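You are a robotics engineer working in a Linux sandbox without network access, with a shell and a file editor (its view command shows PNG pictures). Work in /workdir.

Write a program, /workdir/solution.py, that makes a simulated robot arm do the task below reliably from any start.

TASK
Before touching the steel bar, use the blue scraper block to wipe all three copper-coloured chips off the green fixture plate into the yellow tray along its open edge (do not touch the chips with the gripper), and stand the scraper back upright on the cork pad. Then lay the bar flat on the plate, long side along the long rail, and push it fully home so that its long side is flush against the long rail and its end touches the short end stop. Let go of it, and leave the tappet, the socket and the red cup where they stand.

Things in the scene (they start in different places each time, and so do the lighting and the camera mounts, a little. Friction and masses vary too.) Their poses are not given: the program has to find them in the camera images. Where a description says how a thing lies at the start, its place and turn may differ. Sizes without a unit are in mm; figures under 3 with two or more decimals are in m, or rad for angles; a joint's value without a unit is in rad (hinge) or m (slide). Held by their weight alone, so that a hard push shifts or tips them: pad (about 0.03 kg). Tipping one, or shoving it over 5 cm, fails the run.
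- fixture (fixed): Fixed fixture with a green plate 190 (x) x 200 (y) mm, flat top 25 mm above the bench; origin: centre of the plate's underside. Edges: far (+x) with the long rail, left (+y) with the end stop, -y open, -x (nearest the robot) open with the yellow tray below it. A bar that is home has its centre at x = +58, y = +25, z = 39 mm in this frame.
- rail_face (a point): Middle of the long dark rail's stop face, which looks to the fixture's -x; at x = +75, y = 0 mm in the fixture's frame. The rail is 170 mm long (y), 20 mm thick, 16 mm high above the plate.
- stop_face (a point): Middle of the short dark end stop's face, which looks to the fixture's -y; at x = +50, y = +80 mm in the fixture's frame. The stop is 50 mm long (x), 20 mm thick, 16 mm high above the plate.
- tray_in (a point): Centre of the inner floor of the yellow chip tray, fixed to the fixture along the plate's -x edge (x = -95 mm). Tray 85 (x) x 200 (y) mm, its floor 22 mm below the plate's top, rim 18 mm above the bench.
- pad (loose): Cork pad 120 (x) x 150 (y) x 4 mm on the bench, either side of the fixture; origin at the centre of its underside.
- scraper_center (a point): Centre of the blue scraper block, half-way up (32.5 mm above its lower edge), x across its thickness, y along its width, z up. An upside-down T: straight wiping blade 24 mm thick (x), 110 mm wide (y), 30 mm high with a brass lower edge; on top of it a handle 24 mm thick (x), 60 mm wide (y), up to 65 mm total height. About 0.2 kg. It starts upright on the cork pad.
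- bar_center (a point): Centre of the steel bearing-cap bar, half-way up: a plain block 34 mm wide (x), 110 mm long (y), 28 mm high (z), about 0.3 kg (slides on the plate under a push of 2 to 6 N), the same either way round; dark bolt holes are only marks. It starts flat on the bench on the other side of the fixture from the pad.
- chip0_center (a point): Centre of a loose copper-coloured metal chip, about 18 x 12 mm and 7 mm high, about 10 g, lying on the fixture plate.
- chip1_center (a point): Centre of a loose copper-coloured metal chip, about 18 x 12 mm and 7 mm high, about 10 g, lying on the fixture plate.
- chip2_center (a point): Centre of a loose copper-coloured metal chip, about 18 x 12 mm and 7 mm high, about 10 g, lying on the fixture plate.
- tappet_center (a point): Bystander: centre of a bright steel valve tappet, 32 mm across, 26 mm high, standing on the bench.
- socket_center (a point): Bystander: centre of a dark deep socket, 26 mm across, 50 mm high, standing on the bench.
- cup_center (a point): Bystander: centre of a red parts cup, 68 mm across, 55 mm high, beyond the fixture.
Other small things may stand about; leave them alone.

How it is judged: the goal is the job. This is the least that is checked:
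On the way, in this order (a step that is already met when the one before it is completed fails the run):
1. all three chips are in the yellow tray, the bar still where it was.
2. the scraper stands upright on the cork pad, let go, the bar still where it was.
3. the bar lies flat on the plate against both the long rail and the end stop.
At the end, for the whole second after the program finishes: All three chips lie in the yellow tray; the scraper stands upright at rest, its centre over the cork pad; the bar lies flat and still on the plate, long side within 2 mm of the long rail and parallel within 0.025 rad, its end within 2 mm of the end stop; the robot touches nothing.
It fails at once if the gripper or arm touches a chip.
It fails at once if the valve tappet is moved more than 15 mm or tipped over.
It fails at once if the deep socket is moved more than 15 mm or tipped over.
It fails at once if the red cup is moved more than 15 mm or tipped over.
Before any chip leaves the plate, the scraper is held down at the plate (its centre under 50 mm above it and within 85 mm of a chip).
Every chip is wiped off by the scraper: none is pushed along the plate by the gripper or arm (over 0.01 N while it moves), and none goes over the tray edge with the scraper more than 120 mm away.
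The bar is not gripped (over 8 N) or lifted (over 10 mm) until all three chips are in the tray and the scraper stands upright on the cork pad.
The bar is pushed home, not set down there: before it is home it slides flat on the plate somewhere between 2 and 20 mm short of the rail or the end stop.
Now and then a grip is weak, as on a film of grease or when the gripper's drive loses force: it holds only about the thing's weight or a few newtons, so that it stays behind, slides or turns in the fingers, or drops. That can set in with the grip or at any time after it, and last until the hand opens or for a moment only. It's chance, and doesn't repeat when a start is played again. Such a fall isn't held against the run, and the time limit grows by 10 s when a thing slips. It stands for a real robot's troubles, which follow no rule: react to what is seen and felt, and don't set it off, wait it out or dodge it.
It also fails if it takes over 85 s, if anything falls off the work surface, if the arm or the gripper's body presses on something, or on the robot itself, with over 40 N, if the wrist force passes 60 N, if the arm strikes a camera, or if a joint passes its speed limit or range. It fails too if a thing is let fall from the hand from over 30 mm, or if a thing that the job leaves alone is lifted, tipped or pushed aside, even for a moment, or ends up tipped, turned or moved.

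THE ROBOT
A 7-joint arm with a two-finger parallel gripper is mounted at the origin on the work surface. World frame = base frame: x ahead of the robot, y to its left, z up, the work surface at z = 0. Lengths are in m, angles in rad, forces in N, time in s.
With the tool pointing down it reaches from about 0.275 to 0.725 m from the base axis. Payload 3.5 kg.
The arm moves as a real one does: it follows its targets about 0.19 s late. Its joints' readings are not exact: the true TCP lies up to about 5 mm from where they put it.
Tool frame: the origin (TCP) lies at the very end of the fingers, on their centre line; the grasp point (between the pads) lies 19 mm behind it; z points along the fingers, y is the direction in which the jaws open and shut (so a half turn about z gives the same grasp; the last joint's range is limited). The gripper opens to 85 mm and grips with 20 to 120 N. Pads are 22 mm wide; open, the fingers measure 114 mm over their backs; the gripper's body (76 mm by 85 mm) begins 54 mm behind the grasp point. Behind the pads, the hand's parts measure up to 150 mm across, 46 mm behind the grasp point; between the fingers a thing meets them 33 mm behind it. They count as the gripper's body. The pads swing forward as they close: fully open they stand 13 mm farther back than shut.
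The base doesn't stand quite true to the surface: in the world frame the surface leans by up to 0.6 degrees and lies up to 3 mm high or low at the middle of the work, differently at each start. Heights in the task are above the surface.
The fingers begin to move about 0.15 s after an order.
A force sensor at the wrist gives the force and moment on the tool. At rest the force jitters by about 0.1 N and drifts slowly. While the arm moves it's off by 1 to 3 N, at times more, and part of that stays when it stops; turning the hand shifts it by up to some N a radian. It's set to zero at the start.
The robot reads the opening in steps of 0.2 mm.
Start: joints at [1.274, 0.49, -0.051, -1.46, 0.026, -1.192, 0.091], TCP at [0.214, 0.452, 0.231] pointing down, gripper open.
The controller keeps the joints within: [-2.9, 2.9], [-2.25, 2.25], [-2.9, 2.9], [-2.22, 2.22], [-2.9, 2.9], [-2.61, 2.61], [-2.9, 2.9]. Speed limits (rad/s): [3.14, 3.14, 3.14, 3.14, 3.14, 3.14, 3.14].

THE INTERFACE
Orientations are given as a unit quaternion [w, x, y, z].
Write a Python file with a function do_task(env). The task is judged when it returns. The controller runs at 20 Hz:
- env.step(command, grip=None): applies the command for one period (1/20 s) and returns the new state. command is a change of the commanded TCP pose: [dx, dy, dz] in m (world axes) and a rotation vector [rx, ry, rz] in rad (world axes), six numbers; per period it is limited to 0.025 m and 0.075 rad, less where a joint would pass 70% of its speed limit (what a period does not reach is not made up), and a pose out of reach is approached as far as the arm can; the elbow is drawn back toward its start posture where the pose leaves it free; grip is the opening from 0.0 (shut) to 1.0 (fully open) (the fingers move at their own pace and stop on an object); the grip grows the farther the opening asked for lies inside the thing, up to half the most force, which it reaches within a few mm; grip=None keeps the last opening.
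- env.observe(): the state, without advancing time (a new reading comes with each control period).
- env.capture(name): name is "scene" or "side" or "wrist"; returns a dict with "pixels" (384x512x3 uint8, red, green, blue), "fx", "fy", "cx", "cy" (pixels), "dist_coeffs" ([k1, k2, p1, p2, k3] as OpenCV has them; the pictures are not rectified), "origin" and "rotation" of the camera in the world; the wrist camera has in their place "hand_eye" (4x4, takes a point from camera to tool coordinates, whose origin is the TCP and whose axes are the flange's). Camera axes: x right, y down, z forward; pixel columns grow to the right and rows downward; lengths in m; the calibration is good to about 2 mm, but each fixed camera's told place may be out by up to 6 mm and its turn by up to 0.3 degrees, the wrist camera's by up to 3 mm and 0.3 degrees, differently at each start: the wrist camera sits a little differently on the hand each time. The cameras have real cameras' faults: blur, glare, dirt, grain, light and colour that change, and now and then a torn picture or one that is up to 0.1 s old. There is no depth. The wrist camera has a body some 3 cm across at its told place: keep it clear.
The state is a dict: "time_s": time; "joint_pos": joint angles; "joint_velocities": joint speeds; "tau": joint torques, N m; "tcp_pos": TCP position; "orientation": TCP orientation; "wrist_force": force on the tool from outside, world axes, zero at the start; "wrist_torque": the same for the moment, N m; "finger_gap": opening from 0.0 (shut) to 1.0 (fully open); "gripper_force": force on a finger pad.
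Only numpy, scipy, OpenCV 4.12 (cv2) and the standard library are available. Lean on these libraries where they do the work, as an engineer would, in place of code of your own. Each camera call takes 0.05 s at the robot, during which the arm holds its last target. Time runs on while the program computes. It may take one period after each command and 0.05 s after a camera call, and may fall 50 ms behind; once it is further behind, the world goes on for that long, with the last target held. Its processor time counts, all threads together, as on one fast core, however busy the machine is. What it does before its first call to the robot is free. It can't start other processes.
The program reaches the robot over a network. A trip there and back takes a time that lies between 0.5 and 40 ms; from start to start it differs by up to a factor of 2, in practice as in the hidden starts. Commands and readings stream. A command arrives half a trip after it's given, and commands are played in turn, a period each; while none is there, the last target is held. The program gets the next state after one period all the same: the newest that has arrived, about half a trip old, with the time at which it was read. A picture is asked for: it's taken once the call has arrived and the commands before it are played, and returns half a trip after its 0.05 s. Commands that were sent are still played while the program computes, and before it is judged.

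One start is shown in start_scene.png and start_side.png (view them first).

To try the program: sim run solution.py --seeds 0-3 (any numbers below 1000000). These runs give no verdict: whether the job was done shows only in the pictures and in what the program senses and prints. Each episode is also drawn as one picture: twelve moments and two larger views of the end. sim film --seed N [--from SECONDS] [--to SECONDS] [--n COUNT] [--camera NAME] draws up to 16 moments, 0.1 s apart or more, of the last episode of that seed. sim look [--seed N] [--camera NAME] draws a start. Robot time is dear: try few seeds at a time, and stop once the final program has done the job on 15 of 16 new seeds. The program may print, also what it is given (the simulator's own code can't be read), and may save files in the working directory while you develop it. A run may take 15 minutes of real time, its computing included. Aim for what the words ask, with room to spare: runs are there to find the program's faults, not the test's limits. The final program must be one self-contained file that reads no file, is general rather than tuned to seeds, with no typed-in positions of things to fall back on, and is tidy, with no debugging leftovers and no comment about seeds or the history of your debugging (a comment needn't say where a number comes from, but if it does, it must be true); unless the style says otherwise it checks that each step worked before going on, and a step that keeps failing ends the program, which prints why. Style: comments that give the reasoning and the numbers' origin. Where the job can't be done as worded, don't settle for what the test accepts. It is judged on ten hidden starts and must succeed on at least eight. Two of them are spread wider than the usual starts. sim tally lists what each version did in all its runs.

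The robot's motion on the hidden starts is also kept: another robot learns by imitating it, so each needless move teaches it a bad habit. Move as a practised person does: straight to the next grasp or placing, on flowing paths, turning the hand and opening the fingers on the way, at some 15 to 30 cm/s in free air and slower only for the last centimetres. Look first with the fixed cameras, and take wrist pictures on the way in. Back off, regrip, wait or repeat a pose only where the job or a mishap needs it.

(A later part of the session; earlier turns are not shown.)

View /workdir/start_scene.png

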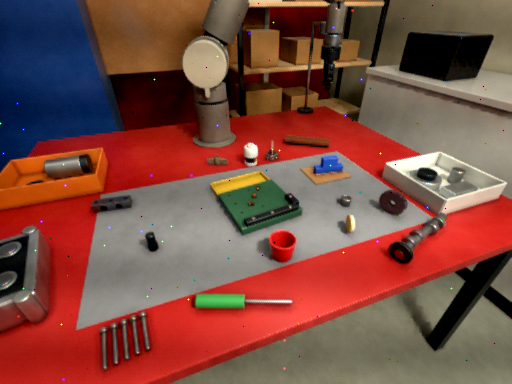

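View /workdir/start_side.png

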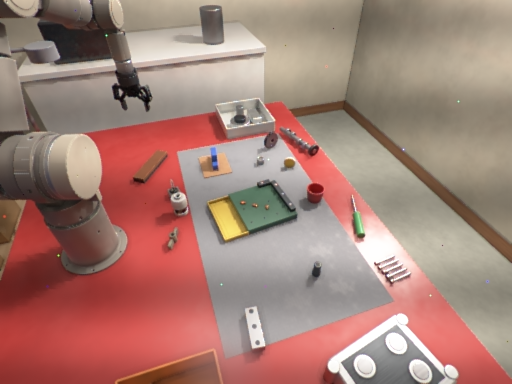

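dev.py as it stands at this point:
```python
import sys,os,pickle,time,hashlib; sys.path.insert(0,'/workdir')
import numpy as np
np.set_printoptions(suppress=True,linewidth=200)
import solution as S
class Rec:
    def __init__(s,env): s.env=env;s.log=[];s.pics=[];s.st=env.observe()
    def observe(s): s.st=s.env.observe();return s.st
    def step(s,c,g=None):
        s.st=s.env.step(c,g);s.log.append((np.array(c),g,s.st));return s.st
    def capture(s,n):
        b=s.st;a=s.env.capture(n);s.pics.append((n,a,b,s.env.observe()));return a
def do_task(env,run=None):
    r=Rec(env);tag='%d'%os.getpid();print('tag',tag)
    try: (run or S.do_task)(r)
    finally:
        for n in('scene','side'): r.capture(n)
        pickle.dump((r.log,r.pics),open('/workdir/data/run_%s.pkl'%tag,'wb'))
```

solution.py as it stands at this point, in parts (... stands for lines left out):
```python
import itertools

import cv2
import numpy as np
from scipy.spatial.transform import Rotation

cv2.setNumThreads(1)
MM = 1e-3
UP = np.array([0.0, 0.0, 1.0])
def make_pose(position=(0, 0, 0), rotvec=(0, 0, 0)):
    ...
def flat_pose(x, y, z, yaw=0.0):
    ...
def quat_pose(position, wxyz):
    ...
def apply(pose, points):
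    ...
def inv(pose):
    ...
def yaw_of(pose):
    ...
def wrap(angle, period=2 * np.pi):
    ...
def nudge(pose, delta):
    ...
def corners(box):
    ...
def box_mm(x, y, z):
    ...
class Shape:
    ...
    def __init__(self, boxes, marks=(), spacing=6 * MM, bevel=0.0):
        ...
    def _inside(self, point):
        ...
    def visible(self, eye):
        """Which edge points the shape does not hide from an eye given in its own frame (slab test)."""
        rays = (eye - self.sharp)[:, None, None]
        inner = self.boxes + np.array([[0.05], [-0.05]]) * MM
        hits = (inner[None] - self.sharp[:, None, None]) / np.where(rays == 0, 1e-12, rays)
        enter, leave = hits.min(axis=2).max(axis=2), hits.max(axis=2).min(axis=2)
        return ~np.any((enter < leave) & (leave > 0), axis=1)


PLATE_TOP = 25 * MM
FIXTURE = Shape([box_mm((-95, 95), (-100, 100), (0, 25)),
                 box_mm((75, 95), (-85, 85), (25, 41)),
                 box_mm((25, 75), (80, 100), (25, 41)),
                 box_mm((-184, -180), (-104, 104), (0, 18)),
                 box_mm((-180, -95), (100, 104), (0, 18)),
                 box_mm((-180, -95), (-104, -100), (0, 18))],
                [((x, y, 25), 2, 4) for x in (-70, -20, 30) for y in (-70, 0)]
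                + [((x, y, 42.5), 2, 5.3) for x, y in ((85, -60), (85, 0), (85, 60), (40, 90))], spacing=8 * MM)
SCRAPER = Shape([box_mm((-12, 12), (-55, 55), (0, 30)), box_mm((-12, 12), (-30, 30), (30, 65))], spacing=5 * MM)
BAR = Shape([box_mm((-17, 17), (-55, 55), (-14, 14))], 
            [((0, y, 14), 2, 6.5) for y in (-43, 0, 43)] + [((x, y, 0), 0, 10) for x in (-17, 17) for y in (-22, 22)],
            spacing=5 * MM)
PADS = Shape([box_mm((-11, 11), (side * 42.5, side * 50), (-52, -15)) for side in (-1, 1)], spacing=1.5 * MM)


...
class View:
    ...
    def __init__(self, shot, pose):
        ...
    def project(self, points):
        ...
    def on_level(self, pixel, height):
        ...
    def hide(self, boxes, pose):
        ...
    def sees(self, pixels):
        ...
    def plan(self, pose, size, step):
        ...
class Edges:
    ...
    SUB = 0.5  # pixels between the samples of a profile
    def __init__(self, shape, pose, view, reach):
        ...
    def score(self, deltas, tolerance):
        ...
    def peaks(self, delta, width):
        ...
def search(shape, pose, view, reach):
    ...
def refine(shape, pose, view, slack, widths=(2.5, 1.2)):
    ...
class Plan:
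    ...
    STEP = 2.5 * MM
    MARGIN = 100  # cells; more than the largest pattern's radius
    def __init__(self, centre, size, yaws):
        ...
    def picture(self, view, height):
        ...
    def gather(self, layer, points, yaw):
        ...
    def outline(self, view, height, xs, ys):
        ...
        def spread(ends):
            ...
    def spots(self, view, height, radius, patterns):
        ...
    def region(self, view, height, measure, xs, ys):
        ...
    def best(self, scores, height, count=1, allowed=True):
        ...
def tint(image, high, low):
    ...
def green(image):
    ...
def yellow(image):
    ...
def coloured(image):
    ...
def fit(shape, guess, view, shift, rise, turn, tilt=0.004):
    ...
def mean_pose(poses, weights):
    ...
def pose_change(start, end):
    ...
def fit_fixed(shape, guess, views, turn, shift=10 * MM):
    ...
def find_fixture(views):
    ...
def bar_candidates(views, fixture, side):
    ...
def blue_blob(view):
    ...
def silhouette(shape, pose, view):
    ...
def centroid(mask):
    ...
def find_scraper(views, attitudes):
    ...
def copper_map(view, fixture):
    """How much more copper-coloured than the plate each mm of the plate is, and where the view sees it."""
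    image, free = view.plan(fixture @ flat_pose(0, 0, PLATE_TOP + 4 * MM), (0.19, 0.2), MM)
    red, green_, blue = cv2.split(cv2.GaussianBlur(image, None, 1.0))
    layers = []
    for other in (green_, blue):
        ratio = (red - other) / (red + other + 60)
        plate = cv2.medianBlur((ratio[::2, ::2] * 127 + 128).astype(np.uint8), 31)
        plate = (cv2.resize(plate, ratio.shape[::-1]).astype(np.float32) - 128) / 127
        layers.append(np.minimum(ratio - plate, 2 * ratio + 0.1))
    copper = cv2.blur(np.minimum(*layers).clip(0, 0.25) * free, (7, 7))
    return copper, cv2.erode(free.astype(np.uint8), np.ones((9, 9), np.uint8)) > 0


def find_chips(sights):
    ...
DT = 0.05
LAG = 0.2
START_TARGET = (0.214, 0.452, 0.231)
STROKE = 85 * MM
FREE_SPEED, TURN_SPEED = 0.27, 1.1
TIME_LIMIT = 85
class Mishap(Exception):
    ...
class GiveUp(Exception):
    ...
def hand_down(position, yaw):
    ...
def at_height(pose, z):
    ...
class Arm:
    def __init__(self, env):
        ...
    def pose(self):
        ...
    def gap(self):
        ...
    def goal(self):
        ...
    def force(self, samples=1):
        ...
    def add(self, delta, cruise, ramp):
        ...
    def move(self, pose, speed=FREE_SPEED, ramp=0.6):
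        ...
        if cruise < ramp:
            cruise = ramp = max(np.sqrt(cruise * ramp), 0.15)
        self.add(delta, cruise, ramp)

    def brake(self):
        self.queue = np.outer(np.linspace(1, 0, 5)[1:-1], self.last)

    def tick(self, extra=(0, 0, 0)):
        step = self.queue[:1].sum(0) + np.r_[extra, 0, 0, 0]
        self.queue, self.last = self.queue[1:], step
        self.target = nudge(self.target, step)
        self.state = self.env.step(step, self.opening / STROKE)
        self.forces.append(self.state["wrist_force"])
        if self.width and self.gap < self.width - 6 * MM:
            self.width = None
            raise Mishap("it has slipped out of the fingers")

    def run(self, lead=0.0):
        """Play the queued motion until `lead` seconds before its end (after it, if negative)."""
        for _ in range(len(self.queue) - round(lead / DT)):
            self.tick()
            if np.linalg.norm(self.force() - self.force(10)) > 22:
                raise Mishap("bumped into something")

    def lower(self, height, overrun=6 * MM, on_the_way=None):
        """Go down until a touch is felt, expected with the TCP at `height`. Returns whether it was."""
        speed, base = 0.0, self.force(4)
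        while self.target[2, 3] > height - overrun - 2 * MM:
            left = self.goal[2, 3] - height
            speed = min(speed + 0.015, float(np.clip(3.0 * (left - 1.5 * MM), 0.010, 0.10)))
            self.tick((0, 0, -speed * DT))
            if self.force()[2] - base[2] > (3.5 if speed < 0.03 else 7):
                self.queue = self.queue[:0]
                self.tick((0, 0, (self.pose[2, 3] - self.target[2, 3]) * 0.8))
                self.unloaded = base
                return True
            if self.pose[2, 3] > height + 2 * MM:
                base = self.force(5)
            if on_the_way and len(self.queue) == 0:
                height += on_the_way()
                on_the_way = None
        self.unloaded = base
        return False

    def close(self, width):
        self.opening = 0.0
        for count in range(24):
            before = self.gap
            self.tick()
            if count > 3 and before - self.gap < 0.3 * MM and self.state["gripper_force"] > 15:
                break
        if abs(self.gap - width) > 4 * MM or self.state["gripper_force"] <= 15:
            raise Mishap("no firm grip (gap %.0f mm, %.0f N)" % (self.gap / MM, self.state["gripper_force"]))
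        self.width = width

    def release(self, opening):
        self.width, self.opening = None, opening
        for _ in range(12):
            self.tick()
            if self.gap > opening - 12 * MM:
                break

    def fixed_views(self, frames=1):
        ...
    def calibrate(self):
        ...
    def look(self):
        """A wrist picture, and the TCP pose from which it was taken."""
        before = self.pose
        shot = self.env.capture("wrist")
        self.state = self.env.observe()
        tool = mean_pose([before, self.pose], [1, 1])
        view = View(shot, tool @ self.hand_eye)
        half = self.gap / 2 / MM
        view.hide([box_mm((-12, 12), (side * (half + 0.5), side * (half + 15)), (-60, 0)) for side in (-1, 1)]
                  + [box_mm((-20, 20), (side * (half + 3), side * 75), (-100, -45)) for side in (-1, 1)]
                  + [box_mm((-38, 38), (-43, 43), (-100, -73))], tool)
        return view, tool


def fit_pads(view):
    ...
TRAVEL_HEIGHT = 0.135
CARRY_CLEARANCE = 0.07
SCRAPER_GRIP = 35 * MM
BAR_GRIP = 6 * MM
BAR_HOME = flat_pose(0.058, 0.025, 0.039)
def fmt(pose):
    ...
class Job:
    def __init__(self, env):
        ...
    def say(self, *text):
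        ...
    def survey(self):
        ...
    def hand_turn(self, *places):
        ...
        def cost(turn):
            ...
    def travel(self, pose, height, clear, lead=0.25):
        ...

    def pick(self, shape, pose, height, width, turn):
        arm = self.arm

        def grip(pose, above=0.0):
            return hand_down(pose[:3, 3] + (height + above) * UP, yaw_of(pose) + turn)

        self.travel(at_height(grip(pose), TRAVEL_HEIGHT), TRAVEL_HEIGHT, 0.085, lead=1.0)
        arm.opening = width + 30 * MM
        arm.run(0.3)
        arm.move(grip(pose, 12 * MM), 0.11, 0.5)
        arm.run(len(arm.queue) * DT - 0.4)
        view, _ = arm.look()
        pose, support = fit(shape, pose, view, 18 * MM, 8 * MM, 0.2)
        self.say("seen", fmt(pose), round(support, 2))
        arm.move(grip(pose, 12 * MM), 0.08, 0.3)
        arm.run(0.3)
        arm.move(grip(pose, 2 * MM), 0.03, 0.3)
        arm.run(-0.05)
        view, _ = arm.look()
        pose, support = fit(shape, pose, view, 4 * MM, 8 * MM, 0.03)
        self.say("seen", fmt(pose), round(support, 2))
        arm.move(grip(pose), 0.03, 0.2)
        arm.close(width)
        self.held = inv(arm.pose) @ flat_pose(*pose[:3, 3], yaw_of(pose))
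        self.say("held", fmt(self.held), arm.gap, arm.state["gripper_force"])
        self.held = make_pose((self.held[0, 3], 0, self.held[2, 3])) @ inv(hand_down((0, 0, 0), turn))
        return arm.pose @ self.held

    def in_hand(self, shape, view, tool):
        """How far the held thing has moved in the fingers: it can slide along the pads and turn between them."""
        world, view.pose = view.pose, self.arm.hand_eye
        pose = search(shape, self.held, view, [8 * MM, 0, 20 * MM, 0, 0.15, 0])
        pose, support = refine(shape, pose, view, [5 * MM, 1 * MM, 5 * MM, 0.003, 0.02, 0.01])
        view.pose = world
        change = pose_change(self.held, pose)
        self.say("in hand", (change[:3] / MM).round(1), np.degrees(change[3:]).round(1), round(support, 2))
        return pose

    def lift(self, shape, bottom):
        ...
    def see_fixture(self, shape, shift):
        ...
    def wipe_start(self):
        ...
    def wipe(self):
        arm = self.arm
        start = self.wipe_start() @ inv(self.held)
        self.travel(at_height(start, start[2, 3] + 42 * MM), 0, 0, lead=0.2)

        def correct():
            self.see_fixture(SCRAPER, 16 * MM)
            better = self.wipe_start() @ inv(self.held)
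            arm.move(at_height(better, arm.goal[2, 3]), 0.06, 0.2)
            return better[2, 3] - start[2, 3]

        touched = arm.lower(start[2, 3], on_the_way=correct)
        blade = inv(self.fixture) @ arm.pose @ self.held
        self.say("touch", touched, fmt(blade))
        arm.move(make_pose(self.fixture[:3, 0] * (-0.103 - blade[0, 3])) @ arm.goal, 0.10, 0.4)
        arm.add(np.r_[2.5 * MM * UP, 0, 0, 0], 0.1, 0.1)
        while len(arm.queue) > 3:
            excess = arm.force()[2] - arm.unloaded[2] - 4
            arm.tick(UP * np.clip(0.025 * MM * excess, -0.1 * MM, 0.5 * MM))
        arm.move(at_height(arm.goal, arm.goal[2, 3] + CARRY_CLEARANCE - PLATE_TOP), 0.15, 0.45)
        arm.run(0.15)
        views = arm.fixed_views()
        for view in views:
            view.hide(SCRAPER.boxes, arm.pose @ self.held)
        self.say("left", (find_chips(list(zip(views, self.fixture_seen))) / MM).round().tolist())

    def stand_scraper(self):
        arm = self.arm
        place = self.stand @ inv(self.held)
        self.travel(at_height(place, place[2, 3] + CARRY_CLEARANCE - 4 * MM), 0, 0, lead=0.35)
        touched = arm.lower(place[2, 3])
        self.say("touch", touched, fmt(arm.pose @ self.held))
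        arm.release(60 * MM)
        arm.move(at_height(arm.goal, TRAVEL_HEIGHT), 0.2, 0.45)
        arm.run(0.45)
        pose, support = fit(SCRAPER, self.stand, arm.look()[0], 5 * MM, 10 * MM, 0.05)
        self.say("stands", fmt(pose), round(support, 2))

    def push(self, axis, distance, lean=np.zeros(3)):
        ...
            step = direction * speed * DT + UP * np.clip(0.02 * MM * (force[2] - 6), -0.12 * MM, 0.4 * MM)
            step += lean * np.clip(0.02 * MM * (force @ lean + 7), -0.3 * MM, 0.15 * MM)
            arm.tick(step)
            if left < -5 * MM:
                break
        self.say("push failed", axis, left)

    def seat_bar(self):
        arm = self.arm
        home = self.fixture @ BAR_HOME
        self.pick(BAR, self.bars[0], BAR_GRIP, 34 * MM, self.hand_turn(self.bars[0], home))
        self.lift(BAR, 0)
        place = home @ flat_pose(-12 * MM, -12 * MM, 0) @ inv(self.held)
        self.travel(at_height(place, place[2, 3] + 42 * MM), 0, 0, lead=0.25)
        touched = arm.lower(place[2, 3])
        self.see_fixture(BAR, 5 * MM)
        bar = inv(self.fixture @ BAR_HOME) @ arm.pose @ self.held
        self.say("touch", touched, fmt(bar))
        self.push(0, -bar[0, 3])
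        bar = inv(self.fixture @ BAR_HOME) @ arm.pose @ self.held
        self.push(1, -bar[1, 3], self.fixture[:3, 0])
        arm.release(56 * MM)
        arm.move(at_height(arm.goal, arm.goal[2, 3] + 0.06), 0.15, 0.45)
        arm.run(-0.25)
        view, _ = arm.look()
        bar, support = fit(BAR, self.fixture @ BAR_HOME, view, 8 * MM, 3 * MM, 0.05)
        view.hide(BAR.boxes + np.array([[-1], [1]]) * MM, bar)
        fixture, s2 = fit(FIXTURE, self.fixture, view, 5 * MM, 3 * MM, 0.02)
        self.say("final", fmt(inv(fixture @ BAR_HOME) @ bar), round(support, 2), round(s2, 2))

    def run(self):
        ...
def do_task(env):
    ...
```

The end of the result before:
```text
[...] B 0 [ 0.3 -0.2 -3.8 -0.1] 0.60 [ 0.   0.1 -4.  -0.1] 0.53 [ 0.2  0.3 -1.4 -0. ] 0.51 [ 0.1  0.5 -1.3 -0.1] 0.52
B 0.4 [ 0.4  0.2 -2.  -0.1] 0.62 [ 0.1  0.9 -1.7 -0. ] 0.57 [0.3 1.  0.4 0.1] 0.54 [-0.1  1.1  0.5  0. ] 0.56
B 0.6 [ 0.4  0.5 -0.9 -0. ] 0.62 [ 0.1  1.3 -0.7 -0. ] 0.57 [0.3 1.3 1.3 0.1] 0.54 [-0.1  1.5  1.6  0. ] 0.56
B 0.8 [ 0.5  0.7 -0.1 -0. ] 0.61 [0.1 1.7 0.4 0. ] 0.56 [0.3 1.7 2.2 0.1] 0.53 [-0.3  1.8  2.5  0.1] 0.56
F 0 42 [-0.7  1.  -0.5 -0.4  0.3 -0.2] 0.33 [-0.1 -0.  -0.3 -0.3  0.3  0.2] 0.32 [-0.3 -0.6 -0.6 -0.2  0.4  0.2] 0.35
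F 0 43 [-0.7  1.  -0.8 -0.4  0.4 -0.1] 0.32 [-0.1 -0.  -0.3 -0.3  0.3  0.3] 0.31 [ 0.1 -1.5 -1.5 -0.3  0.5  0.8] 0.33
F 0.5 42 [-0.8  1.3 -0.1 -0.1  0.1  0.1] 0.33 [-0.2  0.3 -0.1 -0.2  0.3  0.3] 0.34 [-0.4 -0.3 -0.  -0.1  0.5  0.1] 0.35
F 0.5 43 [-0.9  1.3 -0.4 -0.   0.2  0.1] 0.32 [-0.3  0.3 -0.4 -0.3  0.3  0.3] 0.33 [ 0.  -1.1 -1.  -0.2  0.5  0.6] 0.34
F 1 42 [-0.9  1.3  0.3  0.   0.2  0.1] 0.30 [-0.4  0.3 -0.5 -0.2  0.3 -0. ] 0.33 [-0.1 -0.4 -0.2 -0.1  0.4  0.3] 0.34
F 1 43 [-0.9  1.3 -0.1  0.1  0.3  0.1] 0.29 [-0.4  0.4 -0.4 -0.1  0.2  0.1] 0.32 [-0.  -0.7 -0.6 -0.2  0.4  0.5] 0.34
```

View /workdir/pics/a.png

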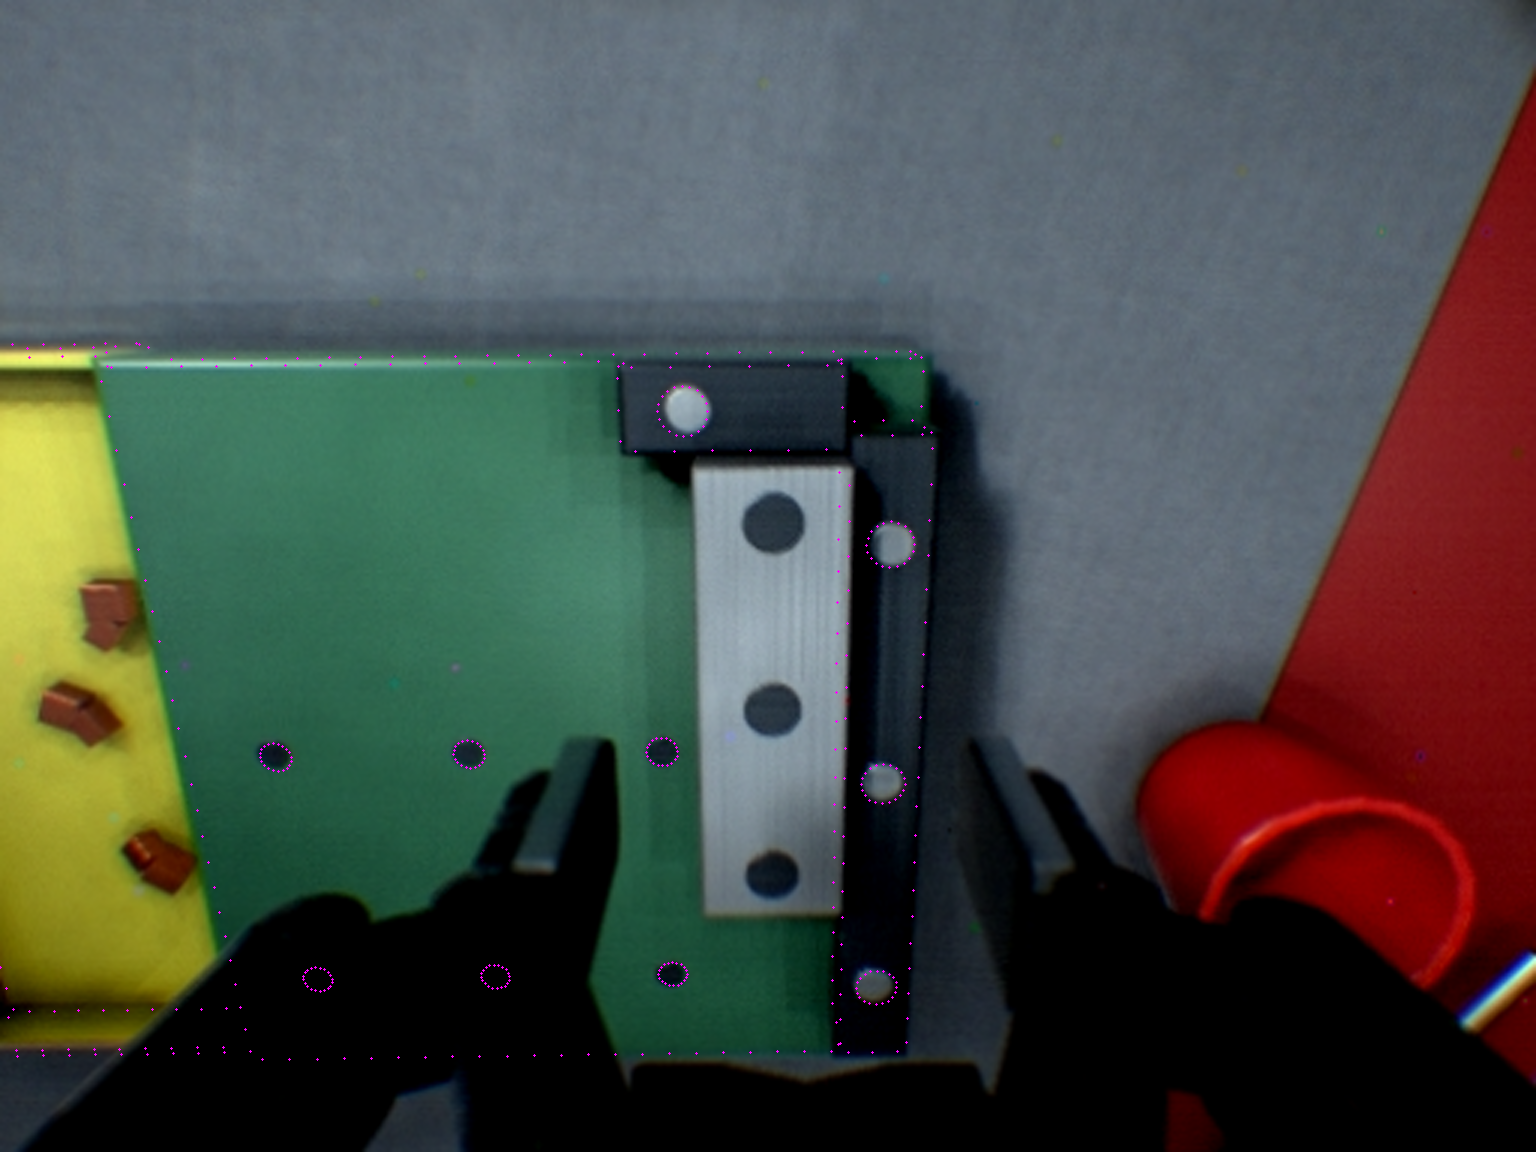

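```bash
cd /workdir; python3 - <<'E'
s=open('vis.py').read()
s=s.replace("(x, y, 42.5), 2, 5.3)","(x, y, 42), 2, 5)").replace("(40, 90))], spacing=8 * MM)","(40, 90))], spacing=8 * MM, bevel=0.3 * MM)")
s=s.replace("(30, 65))], spacing=5 * MM)","(30, 65))], spacing=5 * MM, bevel=0.15 * MM)").replace("            spacing=5 * MM)","            spacing=5 * MM, bevel=0.45 * MM)")
s=s.replace('''    image, free = view.plan(fixture @ flat_pose(0, 0, PLATE_TOP + 4''','''    view = copy.copy(view)
    view.free = view.free.copy()
    view.hide(FIXTURE.boxes[1:3], fixture)
    image, free = view.plan(fixture @ flat_pose(0, 0, PLATE_TOP + 4''').replace("import itertools","import copy\nimport itertools")
open('vis.py','w').write(s)
s=open('task.py').read()
s=s.replace("[before, self.pose], [1, 1]","[before, self.pose], [2, 1]")
s=s.replace("def lower(self, height, overrun=6 * MM, on_the_way=None)","def lower(self, height, doubt, on_the_way=None)").replace("height - overrun - 2 * MM","height - doubt - 5 * MM")
s=s.replace("np.clip(3.0 * (left - 1.5 * MM), 0.010, 0.10)","np.clip(5.0 * (left - doubt + 2.4 * MM), 0.012, 0.10)").replace("height + 2 * MM:","height + doubt:")
s=s.replace("* 0.8))","* 0.7))")
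s=s.replace("arm.lower(start[2, 3], on","arm.lower(start[2, 3], 5 * MM, on").replace("arm.lower(place[2, 3])","arm.lower(place[2, 3], 2.5 * MM)")
s=s.replace('''        arm.move(grip(pose), 0.03, 0.2)
''','''        arm.move(grip(pose), 0.03, 0.15)
        arm.run(0.05)
''')
s=s.replace("[8 * MM, 0, 20 * MM, 0, 0.15, 0]","[8 * MM, 0, 20 * MM, 0, 0, 0]")
s=s.replace("2.5 * MM * UP, 0, 0, 0]","1.5 * MM * UP, 0, 0, 0]")
s=s.replace('''            excess = arm.force()[2] - arm.unloaded[2] - 4
            arm.tick(UP * np.clip(0.025 * MM * excess, -0.1 * MM, 0.5 * MM))''','''            arm.tick(arm.press(5))''')
s=s.replace('''    def close(self''','''    def press(self, force):
        """The step in height that keeps the held thing pressed down with this force."""
        load = self.force()[2] - self.unloaded[2]
        return UP * (-0.17 * MM if load < 1.5 else min(0.02 * MM * (load - force), 0.5 * MM))

    def close(self''')
s=s.replace('''        views = arm.fixed_views()
        for view in views:
            view.hide(SCRAPER.boxes, arm.pose @ self.held)
        self.say("left", (find_chips(list(zip(views, self.fixture_seen))) / MM).round().tolist())''','''        view, tool = arm.look()
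        view.hide(SCRAPER.boxes + np.array([[-3], [3]]) * MM, tool @ self.in_hand(SCRAPER, view, tool))
        self.say("left", (find_chips([(view, self.fixture)]) / MM).round().tolist())''').replace("        arm.run(0.15)\n        view, tool","        arm.run(0.05)\n        view, tool")
a=s.index("    def push(");b=s.index("    def seat_bar")
s=s[:a]+'''    def push(self):
        """Slide the held bar into the corner until both the rail and the stop push back."""
        arm = self.arm
        axes = self.fixture[:3, :2]
        speed, steady = np.zeros(2), 0
        for _ in range(80):
            left = -(inv(self.fixture @ BAR_HOME) @ arm.pose @ self.held)[:2, 3]
            against = (arm.unloaded - arm.force()) @ axes
            wanted = np.where(left > 1.5 * MM, 16, 9)
            free = np.clip(5 * (left - LAG * speed), 0, 0.025) * (against < 7)
            speed = np.minimum(speed + 0.008, np.maximum(0.0007 * (wanted - against), np.where(free > 0, free, -1)))
            twist = arm.state["wrist_torque"][2] - arm.untwisted
            turn = 0.0015 * (twist - np.clip(twist, -0.12, 0.12)) * (against[0] > 3)
            arm.tick(axes @ speed * DT + arm.press(6), turn)
            steady = (steady + 1) * bool(np.all(against > wanted - 2))
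            if steady == 3 or left.min() < -6 * MM:
                break
        self.say("pushed", steady, (left / MM).round(1), against.round(1), round(twist, 2))
        arm.add(np.r_[0.7 * (arm.pose[:3, 3] - arm.target[:3, 3]), 0, 0, 0], 0.1, 0.1)

'''+s[b:]
s=s.replace("def tick(self, extra=(0, 0, 0))","def tick(self, extra=(0, 0, 0), turn=0.0)").replace("np.r_[extra, 0, 0, 0]","np.r_[extra, 0, 0, turn]")
s=s.replace("        speed, base = 0.0, self.force(4)\n","        speed, base = 0.0, self.force(4)\n        self.untwisted = self.state['wrist_torque'][2]\n")
s=s.replace("                base = self.force(5)\n","                base, self.untwisted = self.force(5), self.state['wrist_torque'][2]\n")
s=s.replace('''        self.push(0, -bar[0, 3])
        bar = inv(self.fixture @ BAR_HOME) @ arm.pose @ self.held
        self.push(1, -bar[1, 3], self.fixture[:3, 0])
''','''        self.push()
        arm.run(0.05)
''')
s=s.replace('''        bar, support = fit(BAR, self.fixture @ BAR_HOME, view, 8 * MM, 3 * MM, 0.05)
        view.hide(BAR.boxes + np.array([[-1], [1]]) * MM, bar)
        fixture, s2 = fit(FIXTURE, self.fixture, view, 5 * MM, 3 * MM, 0.02)
''','''        free = view.free.copy()
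        view.hide(BAR.boxes + np.array([[-2], [2]]) * MM, self.fixture @ BAR_HOME)
        fixture, s2 = fit(FIXTURE, self.fixture, view, 5 * MM, 3 * MM, 0.02)
        view.free = free
        bar, support = fit(BAR, fixture @ BAR_HOME, view, 8 * MM, 0, 0.05, 1e-4)
''')
s=s.replace("        self.width, self.opening = None, opening\n","        self.width, self.opening = None, opening\n")
s=s.replace("        self.travel(at_height(grip(pose), TRAVEL_HEIGHT)","        self.travel(at_height(grip(pose), TRAVEL_HEIGHT)").replace("width + 30 * MM","62 * MM").replace("release(60 * MM)","release(62 * MM)")
open('task.py','w').write(s)
E
cat vis.py task.py > solution.py; sim run dev.py --seeds 3-8
```

```text
seed 3: ran (31.52 s, 0.72 s of it while the program computed)
  peaks (forces smoothed over 0.04 s; joint_speed as a share of its limit): {'wrist_N': 19.36, 'joint_speed': 0.29}
  printed:
    tag 13253
      0.0 s fixture [ 549.7 -110.8   -0. ] [-0.  -0.   2.2] scraper [ 480.2 -412.9    4. ] [  0.    0.  -17.2] bar [395.8 387.1  14. ] [0.  0.  3.8] chips [[-17.0, -30.0], [-22.0, 27.0], [5.0, -3.0]]
      5.3 s seen [ 469.9 -413.9  -11. ] [ -0.1   0.  -15.6] 0.42
      6.6 s seen [ 470.4 -412.4   -3.3] [  0.1   0.  -15.7] 0.41
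      7.3 s held [-0.1  0.1 35.1] [-180.   -0.   90.] 0.02300275175644028 58.83660078048706
      7.9 s in hand [ 0.2 -0.3 -0.3] [-0.   0.5  0.1] 0.43
      9.7 s in hand [ 0.4 -0.3 -2.5] [-0.   0.2 -0. ] 0.35
      9.8 s fixture [ 542.  -107.1   -4.6] [-0.   0.1  2.9] 0.44
     11.1 s touch True [41.1 -1.7 24.4] [-0.  -0.  -0.1]
     13.4 s in hand [ 1.3 -0.3  2.4] [-0.   0.2  0.2] 0.38
     13.4 s left [[35.0, 18.0, 89.0], [17.0, 42.0, 75.0], [3.0, 67.0, -43.0]]
     16.2 s touch True [ 470.2 -412.7   -3.5] [ -0.   -0.  -15.8]
     17.1 s stands [ 469.9 -413.3   -3.3] [  0.1  -0.  -16.2] 0.42
     20.9 s seen [383.  398.8   6.3] [-0.1 -0.   4.3] 0.65
     22.3 s seen [382.7 399.9   6.9] [-0.1  0.   4.5] 0.6
     23.0 s held [-0.2 -0.1  6.6] [180.   -0.1  89.9] 0.031747599531615926 63.368457555770874
     23.5 s in hand [ 0.5 -0.1 -0.5] [ 0.   0.2 -0.1] 0.58
     27.3 s in hand [ 1.1 -0.1 -2.1] [ 0.   0.3 -0. ] 0.63
     27.3 s fixture [ 542.6 -106.9   -5.1] [0.  0.  2.9] 0.5
     27.3 s touch True [-12.2 -12.4  -1.6] [-0.  -0.1 -0.1]
     28.6 s pushed 3 [-0.2  1.1] [8.8 7.8] 0.15
     30.1 s final [-0.3 -0.2  0. ] [-0. -0.  0.] 0.65 0.48
seed 4: ran (29.4 s, 0.76 s of it while the program computed)
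  peaks (forces smoothed over 0.04 s; joint_speed as a share of its limit): {'wrist_N': 20.04, 'joint_speed': 0.3}
  printed:
    tag 13249
      0.0 s fixture [598.9  79.8   0. ] [  0.    0.  -12.2] scraper [ 489.6 -226.2    4. ] [0.  0.  4.5] bar [441.5 304.6  14. ] [ 0.   0.  13.8] chips [[5.0, -37.0], [6.0, 1.0], [-28.0, 31.0]]
      4.7 s seen [ 498.3 -228.6   -1.1] [ 0.  -0.2  5. ] 0.54
      5.9 s seen [ 499.7 -228.6   -2.2] [-0.1 -0.2  6.2] 0.45
      6.6 s held [ 0.4 -0.  35.5] [-180.    -0.    89.9] 0.023192857142857144 60.31896846368909
      7.2 s in hand [ 1.7 -0.  -3.6] [ 0.   0.3 -0.1] 0.43
      9.0 s in hand [ 2.   0.1 -6.4] [0.  1.7 0.2] 0.38
      9.0 s fixture [602.5  75.8   0.3] [ -0.1   0.1 -11.5] 0.41
     10.8 s touch False [41.8 -3.1 17.1] [-0.   0.  -0.1]
     13.2 s in hand [ 1.3 -0.5 -4.3] [ 0.   1.5 -0.3] 0.3
     13.2 s left [[1.0, 24.0, -1.0], [0.0, -95.0, -100.0], [0.0, -95.0, -100.0]]
     16.0 s touch True [ 499.7 -229.    -2. ] [-0.1 -0.1  6. ]
     16.9 s stands [ 500.6 -227.8    3.1] [-0.   0.1  7.6] 0.45
     19.7 s seen [448.2 305.   15.5] [-0.   0.  16.2] 0.66
     21.1 s seen [447.8 305.4  15.1] [-0.1  0.  16. ] 0.55
     21.8 s held [0.  0.2 6.5] [-180.    -0.    89.9] 0.03155749414519906 61.32941722869873
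     22.3 s in hand [ 0.7 -0.2 -0.4] [0.  0.2 0.1] 0.54
     25.1 s in hand [ 0.4 -0.1 -0.4] [ 0.  -0.3 -0.1] 0.6
     25.1 s fixture [602.8  75.5  -0.7] [ -0.    0.1 -11.4] 0.39
     25.1 s touch True [-11.5 -11.8   0.3] [-0.  -0.1 -0.2]
     26.5 s pushed 3 [-0.6  0.2] [11.9  7.6] 0.14
     27.9 s final [0.1 0.4 0. ] [ 0.  0. -0.] 0.65 0.46
seed 5: ran (28.47 s, 0.7 s of it while the program computed)
  peaks (forces smoothed over 0.04 s; joint_speed as a share of its limit): {'wrist_N': 24.5, 'joint_speed': 0.22}
  printed:
    tag 13251
      0.0 s fixture [592.2 -36.7  -0. ] [ 0.  -0.  -5.9] scraper [446.8 252.6   4. ] [  0.    0.  -17.1] bar [ 538.5 -391.3   14. ] [-0.   0.  -5.7] chips [[0.0, 25.0], [-30.0, -28.0], [-50.0, 2.0]]
      3.2 s seen [444.4 248.7  -7.6] [  0.   -0.  -16.2] 0.39
      4.4 s seen [444.2 248.3  -0.9] [ -0.   -0.  -15.7] 0.31
      5.2 s held [ 0.3  0.3 34.9] [-180.     0.    89.9] 0.023192857142857144 58.76392900943756
      5.7 s in hand [-0.2 -0.2 -1.5] [-0.  -0.5  0.3] 0.31
      7.6 s in hand [-0.7 -0.2  1.8] [ 0.  -0.2 -0.2] 0.29
      7.7 s fixture [588.  -37.3  -4.5] [ 0.   0.  -5.7] 0.35
      9.2 s touch True [36.1 -1.7 21.5] [-0.  -0.  -0.1]
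     11.5 s in hand [-0.3 -0.3 -0.5] [-0.  -0.4 -0. ] 0.33
     11.5 s left [[95.0, 40.0, 75.0], [12.0, 25.0, 0.0], [11.0, 27.0, 74.0]]
     14.2 s touch True [443.9 248.7  -1.1] [  0.    0.  -15.8]
     15.2 s stands [444.4 249.2   0.5] [  0.    0.1 -15.7] 0.35
     18.4 s seen [ 535.4 -390.6    5. ] [-0.1 -0.  -5.1] 0.61
     19.8 s seen [ 535.8 -389.6    7.6] [-0.  0. -5.] 0.52
     20.5 s held [0.2 0.3 5.8] [-180.     0.    89.9] 0.03155749414519906 60.77355980873108
     21.1 s in hand [ 0.1 -0.   0.7] [0.  0.4 0. ] 0.48
     24.1 s in hand [-0.1 -0.   0.3] [ 0.  -0.2  0. ] 0.53
     24.1 s fixture [588.3 -37.3  -2.5] [-0.   0.1 -5.6] 0.43
     24.1 s touch True [-11.2 -12.4  -0.8] [-0.  -0.2 -0.2]
     25.5 s pushed 3 [-0.5  0.2] [9.3 7.4] 0.16
     27.0 s final [ 0.1 -0.2 -0. ] [ 0.  0. -0.] 0.58 0.46
seed 6: ran (28.42 s, 0.69 s of it while the program computed)
  peaks (forces smoothed over 0.04 s; joint_speed as a share of its limit): {'wrist_N': 22.97, 'joint_speed': 0.31}
  printed:
    tag 13254
      0.0 s fixture [563.7 -30.7   0. ] [ 0.   0.  -3.9] scraper [483.8 313.6   4. ] [  0.   -0.  -19.5] bar [ 565.7 -302.6   14. ] [ 0.  -0.  29.9] chips [[-23.0, 24.0], [-53.0, -25.0], [-61.0, 1.0]]
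      3.1 s seen [487.  307.1   1. ] [ -0.    0.1 -17.5] 0.46
      4.4 s seen [487.1 307.8   3.2] [ -0.    0.1 -17.3] 0.4
      5.1 s held [ 0.2  0.1 35.3] [180.   -0.   89.9] 0.02300275175644028 58.81665766239166
      5.6 s in hand [-0.6  0.3  4.5] [ 0.   0.3 -0.1] 0.36
      7.6 s in hand [-0.6  0.   4.2] [ 0.  -0.4  0. ] 0.35
      7.6 s fixture [560.5 -32.5  -1.3] [-0.   0.1 -2.9] 0.4
      8.9 s touch True [13.1 -0.8 24.3] [-0.  -0.  -0.1]
     10.9 s in hand [-0.8 -0.6  7.7] [-0.   0.2 -0.1] 0.33
     10.9 s left [[1.0, 23.0, 0.0], [0.0, -95.0, -100.0], [0.0, -95.0, -100.0]]
     13.9 s touch True [487.1 308.1   3.1] [  0.   -0.1 -17.4]
     14.8 s stands [487.7 308.2   3. ] [  0.   -0.  -17.3] 0.4
     17.9 s seen [ 558.2 -301.    13.9] [ 0.  0. 33.] 0.65
     19.3 s seen [ 558.1 -300.3   12.5] [ 0.1  0.  33. ] 0.53
     19.9 s held [-0.2  0.   6.6] [-180.    -0.   -90.1] 0.031747599531615926 62.93551683425903
     20.5 s in hand [ 0.7 -0.1 -0.3] [-0.   0.1 -0. ] 0.52
     23.2 s in hand [ 1.2 -0.1 -1.9] [-0.   0.3  0. ] 0.59
     23.2 s fixture [560.8 -33.5  -0.1] [ 0.   0.1 -3.1] 0.44
     23.2 s touch True [-11.8 -11.3  -1.2] [-0.1 -0.1  0.1]
     25.5 s pushed 3 [-0.7 -0.8] [10.3  8.4] 0.1
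     27.0 s final [ 0.1 -0.1  0. ] [ 0.  0. -0.] 0.67 0.45
seed 7: ran (28.78 s, 0.58 s of it while the program computed)
  peaks (forces smoothed over 0.04 s; joint_speed as a share of its limit): {'wrist_N': 15.54, 'joint_speed': 0.33}
  printed:
    tag 16672
      0.0 s fixture [609.1  81.6   0. ] [ 0.   0.  -7.8] scraper [ 505.5 -273.3    4. ] [-0.  -0.  18.9] bar [484.  291.8  14. ] [ 0.   0.  -5.9] chips [[-5.0, -28.0], [-54.0, 4.0], [-32.0, 28.0]]
      4.7 s seen [ 509.8 -274.2   -7.2] [-0.   0.  24.7] 0.43
      5.9 s seen [ 507.6 -272.5   -1. ] [-0.   0.  23.3] 0.39
      6.6 s held [ 0.   0.1 35.1] [-180.   -0.   90.] 0.02300275175644028 60.22710978984833
      7.2 s in hand [-0.  -0.2  2.2] [-0.1  0.6  0.5] 0.35
      9.2 s in hand [-1.  -0.1 -1. ] [-0. -1.  0.] 0.35
      9.2 s fixture [610.8  78.3  -2. ] [ 0.  -0.2 -6.8] 0.37
     10.4 s touch True [31.1 -0.1 25.2] [-0.  -0.  -0.1]
     12.6 s in hand [ 0.2 -0.1 -0.5] [-0.   0.   0.1] 0.42
     12.6 s left [[40.0, 67.0, -43.0], [22.0, 67.0, -5.0], [13.0, 66.0, -30.0]]
     15.6 s touch True [ 507.2 -272.7   -1. ] [-0.   0.  23.2]
     16.6 s stands [ 507.  -273.1   -0.6] [-0.  -0.  22.3] 0.36
     19.4 s seen [487.2 284.8  14.6] [ 0.   0.  -5.4] 0.63
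     20.8 s seen [486.5 285.7  14.2] [ 0.1  0.  -5.4] 0.59
     21.5 s held [-0.2 -0.3  6.7] [180.   -0.1  89.9] 0.031747599531615926 61.882710456848145
     22.1 s in hand [0.5 0.  0.5] [ 0.   0.3 -0.1] 0.56
     24.6 s in hand [ 0.9  0.  -1.1] [-0.   0.3 -0.1] 0.66
     24.7 s fixture [610.3  78.9  -0.5] [-0.   0.1 -7.2] 0.48
     24.7 s touch True [-10.8 -12.3  -0.6] [-0.  -0.1  0.4]
     25.9 s pushed 3 [-0.1  0.8] [8.8 8.6] -0.14
     27.3 s final [-0.2 -0.3 -0. ] [-0.  -0.   0.1] 0.7 0.49
seed 8: ran (27.33 s, 0.46 s of it while the program computed)
  peaks (forces smoothed over 0.04 s; joint_speed as a share of its limit): {'wrist_N': 20.48, 'joint_speed': 0.26}
  printed:
    tag 16835
      0.0 s fixture [571.7  52.4  -0. ] [-0.  -0.   8.3] scraper [488.9 327.4   4. ] [-0.   0.  -9.6] bar [ 377.6 -288.1   14. ] [ -0.    0.  -29.2] chips [[-57.0, -2.0], [-20.0, -29.0], [-55.0, 29.0]]
      2.9 s seen [475.3 330.3  -4.3] [ -0.   -0.  -10.5] 0.43
      4.1 s seen [475.3 332.1   1.4] [ 0.  -0.  -9.9] 0.4
      4.8 s held [ 0.4  0.4 35. ] [-180.     0.    89.9] 0.02300275175644028 58.90261352062225
      5.4 s in hand [1.1 0.1 2.2] [-0.  -0.3  0.1] 0.35
      7.1 s in hand [ 1.5 -0.1  1.1] [-0.   1.6  0.1] 0.38
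      7.2 s fixture [563.4  59.8  -4.5] [0.  0.  8.8] 0.38
      8.3 s touch True [16.3 -0.3 26.7] [-0.  -0.1 -0.1]
     10.4 s in hand [1.6 0.2 0.6] [-0.   0.3  0. ] 0.35
     10.4 s left [[5.0, 24.0, 0.0], [3.0, -25.0, 0.0], [0.0, -95.0, -100.0]]
     13.1 s touch True [475.1 332.4   1.3] [  0.   -0.  -10.1]
     14.1 s stands [475.6 332.6   1.3] [  0.    0.  -10.2] 0.41
     17.1 s seen [ 373.2 -283.    14. ] [ -0.   -0.  -29.1] 0.62
     18.5 s seen [ 373.2 -282.1   13.3] [ -0.1   0.  -28.9] 0.56
     19.2 s held [ 0.1 -0.4  6.7] [180.   -0.1  89.9] 0.03155749414519906 61.937774419784546
     19.8 s in hand [-0.1  0.   0.4] [ 0.   0.1 -0.1] 0.52
     22.9 s in hand [ 0.4 -0.1 -0.9] [ 0.   0.2 -0.1] 0.62
     22.9 s fixture [563.7  60.3  -3.2] [-0.   0.   9.1] 0.37
     22.9 s touch True [-11.4 -13.2   0.6] [-0.1 -0.2 -0.4]
     24.4 s pushed 3 [-0.1 -0.2] [9.3 9.5] -0.05
     25.9 s final [-0.2  0.2  0. ] [ 0.   0.  -0.6] 0.66 0.41
seed 3 drawn, picture: /workdir/pics/film_23_3.png
seed 4 drawn, picture: /workdir/pics/film_23_4.png
seed 5 drawn, picture: /workdir/pics/film_23_5.png
seed 6 drawn, picture: /workdir/pics/film_23_6.png
seed 7 drawn, picture: /workdir/pics/film_23_7.png
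seed 8 drawn, picture: /workdir/pics/film_23_8.png
6 run
```

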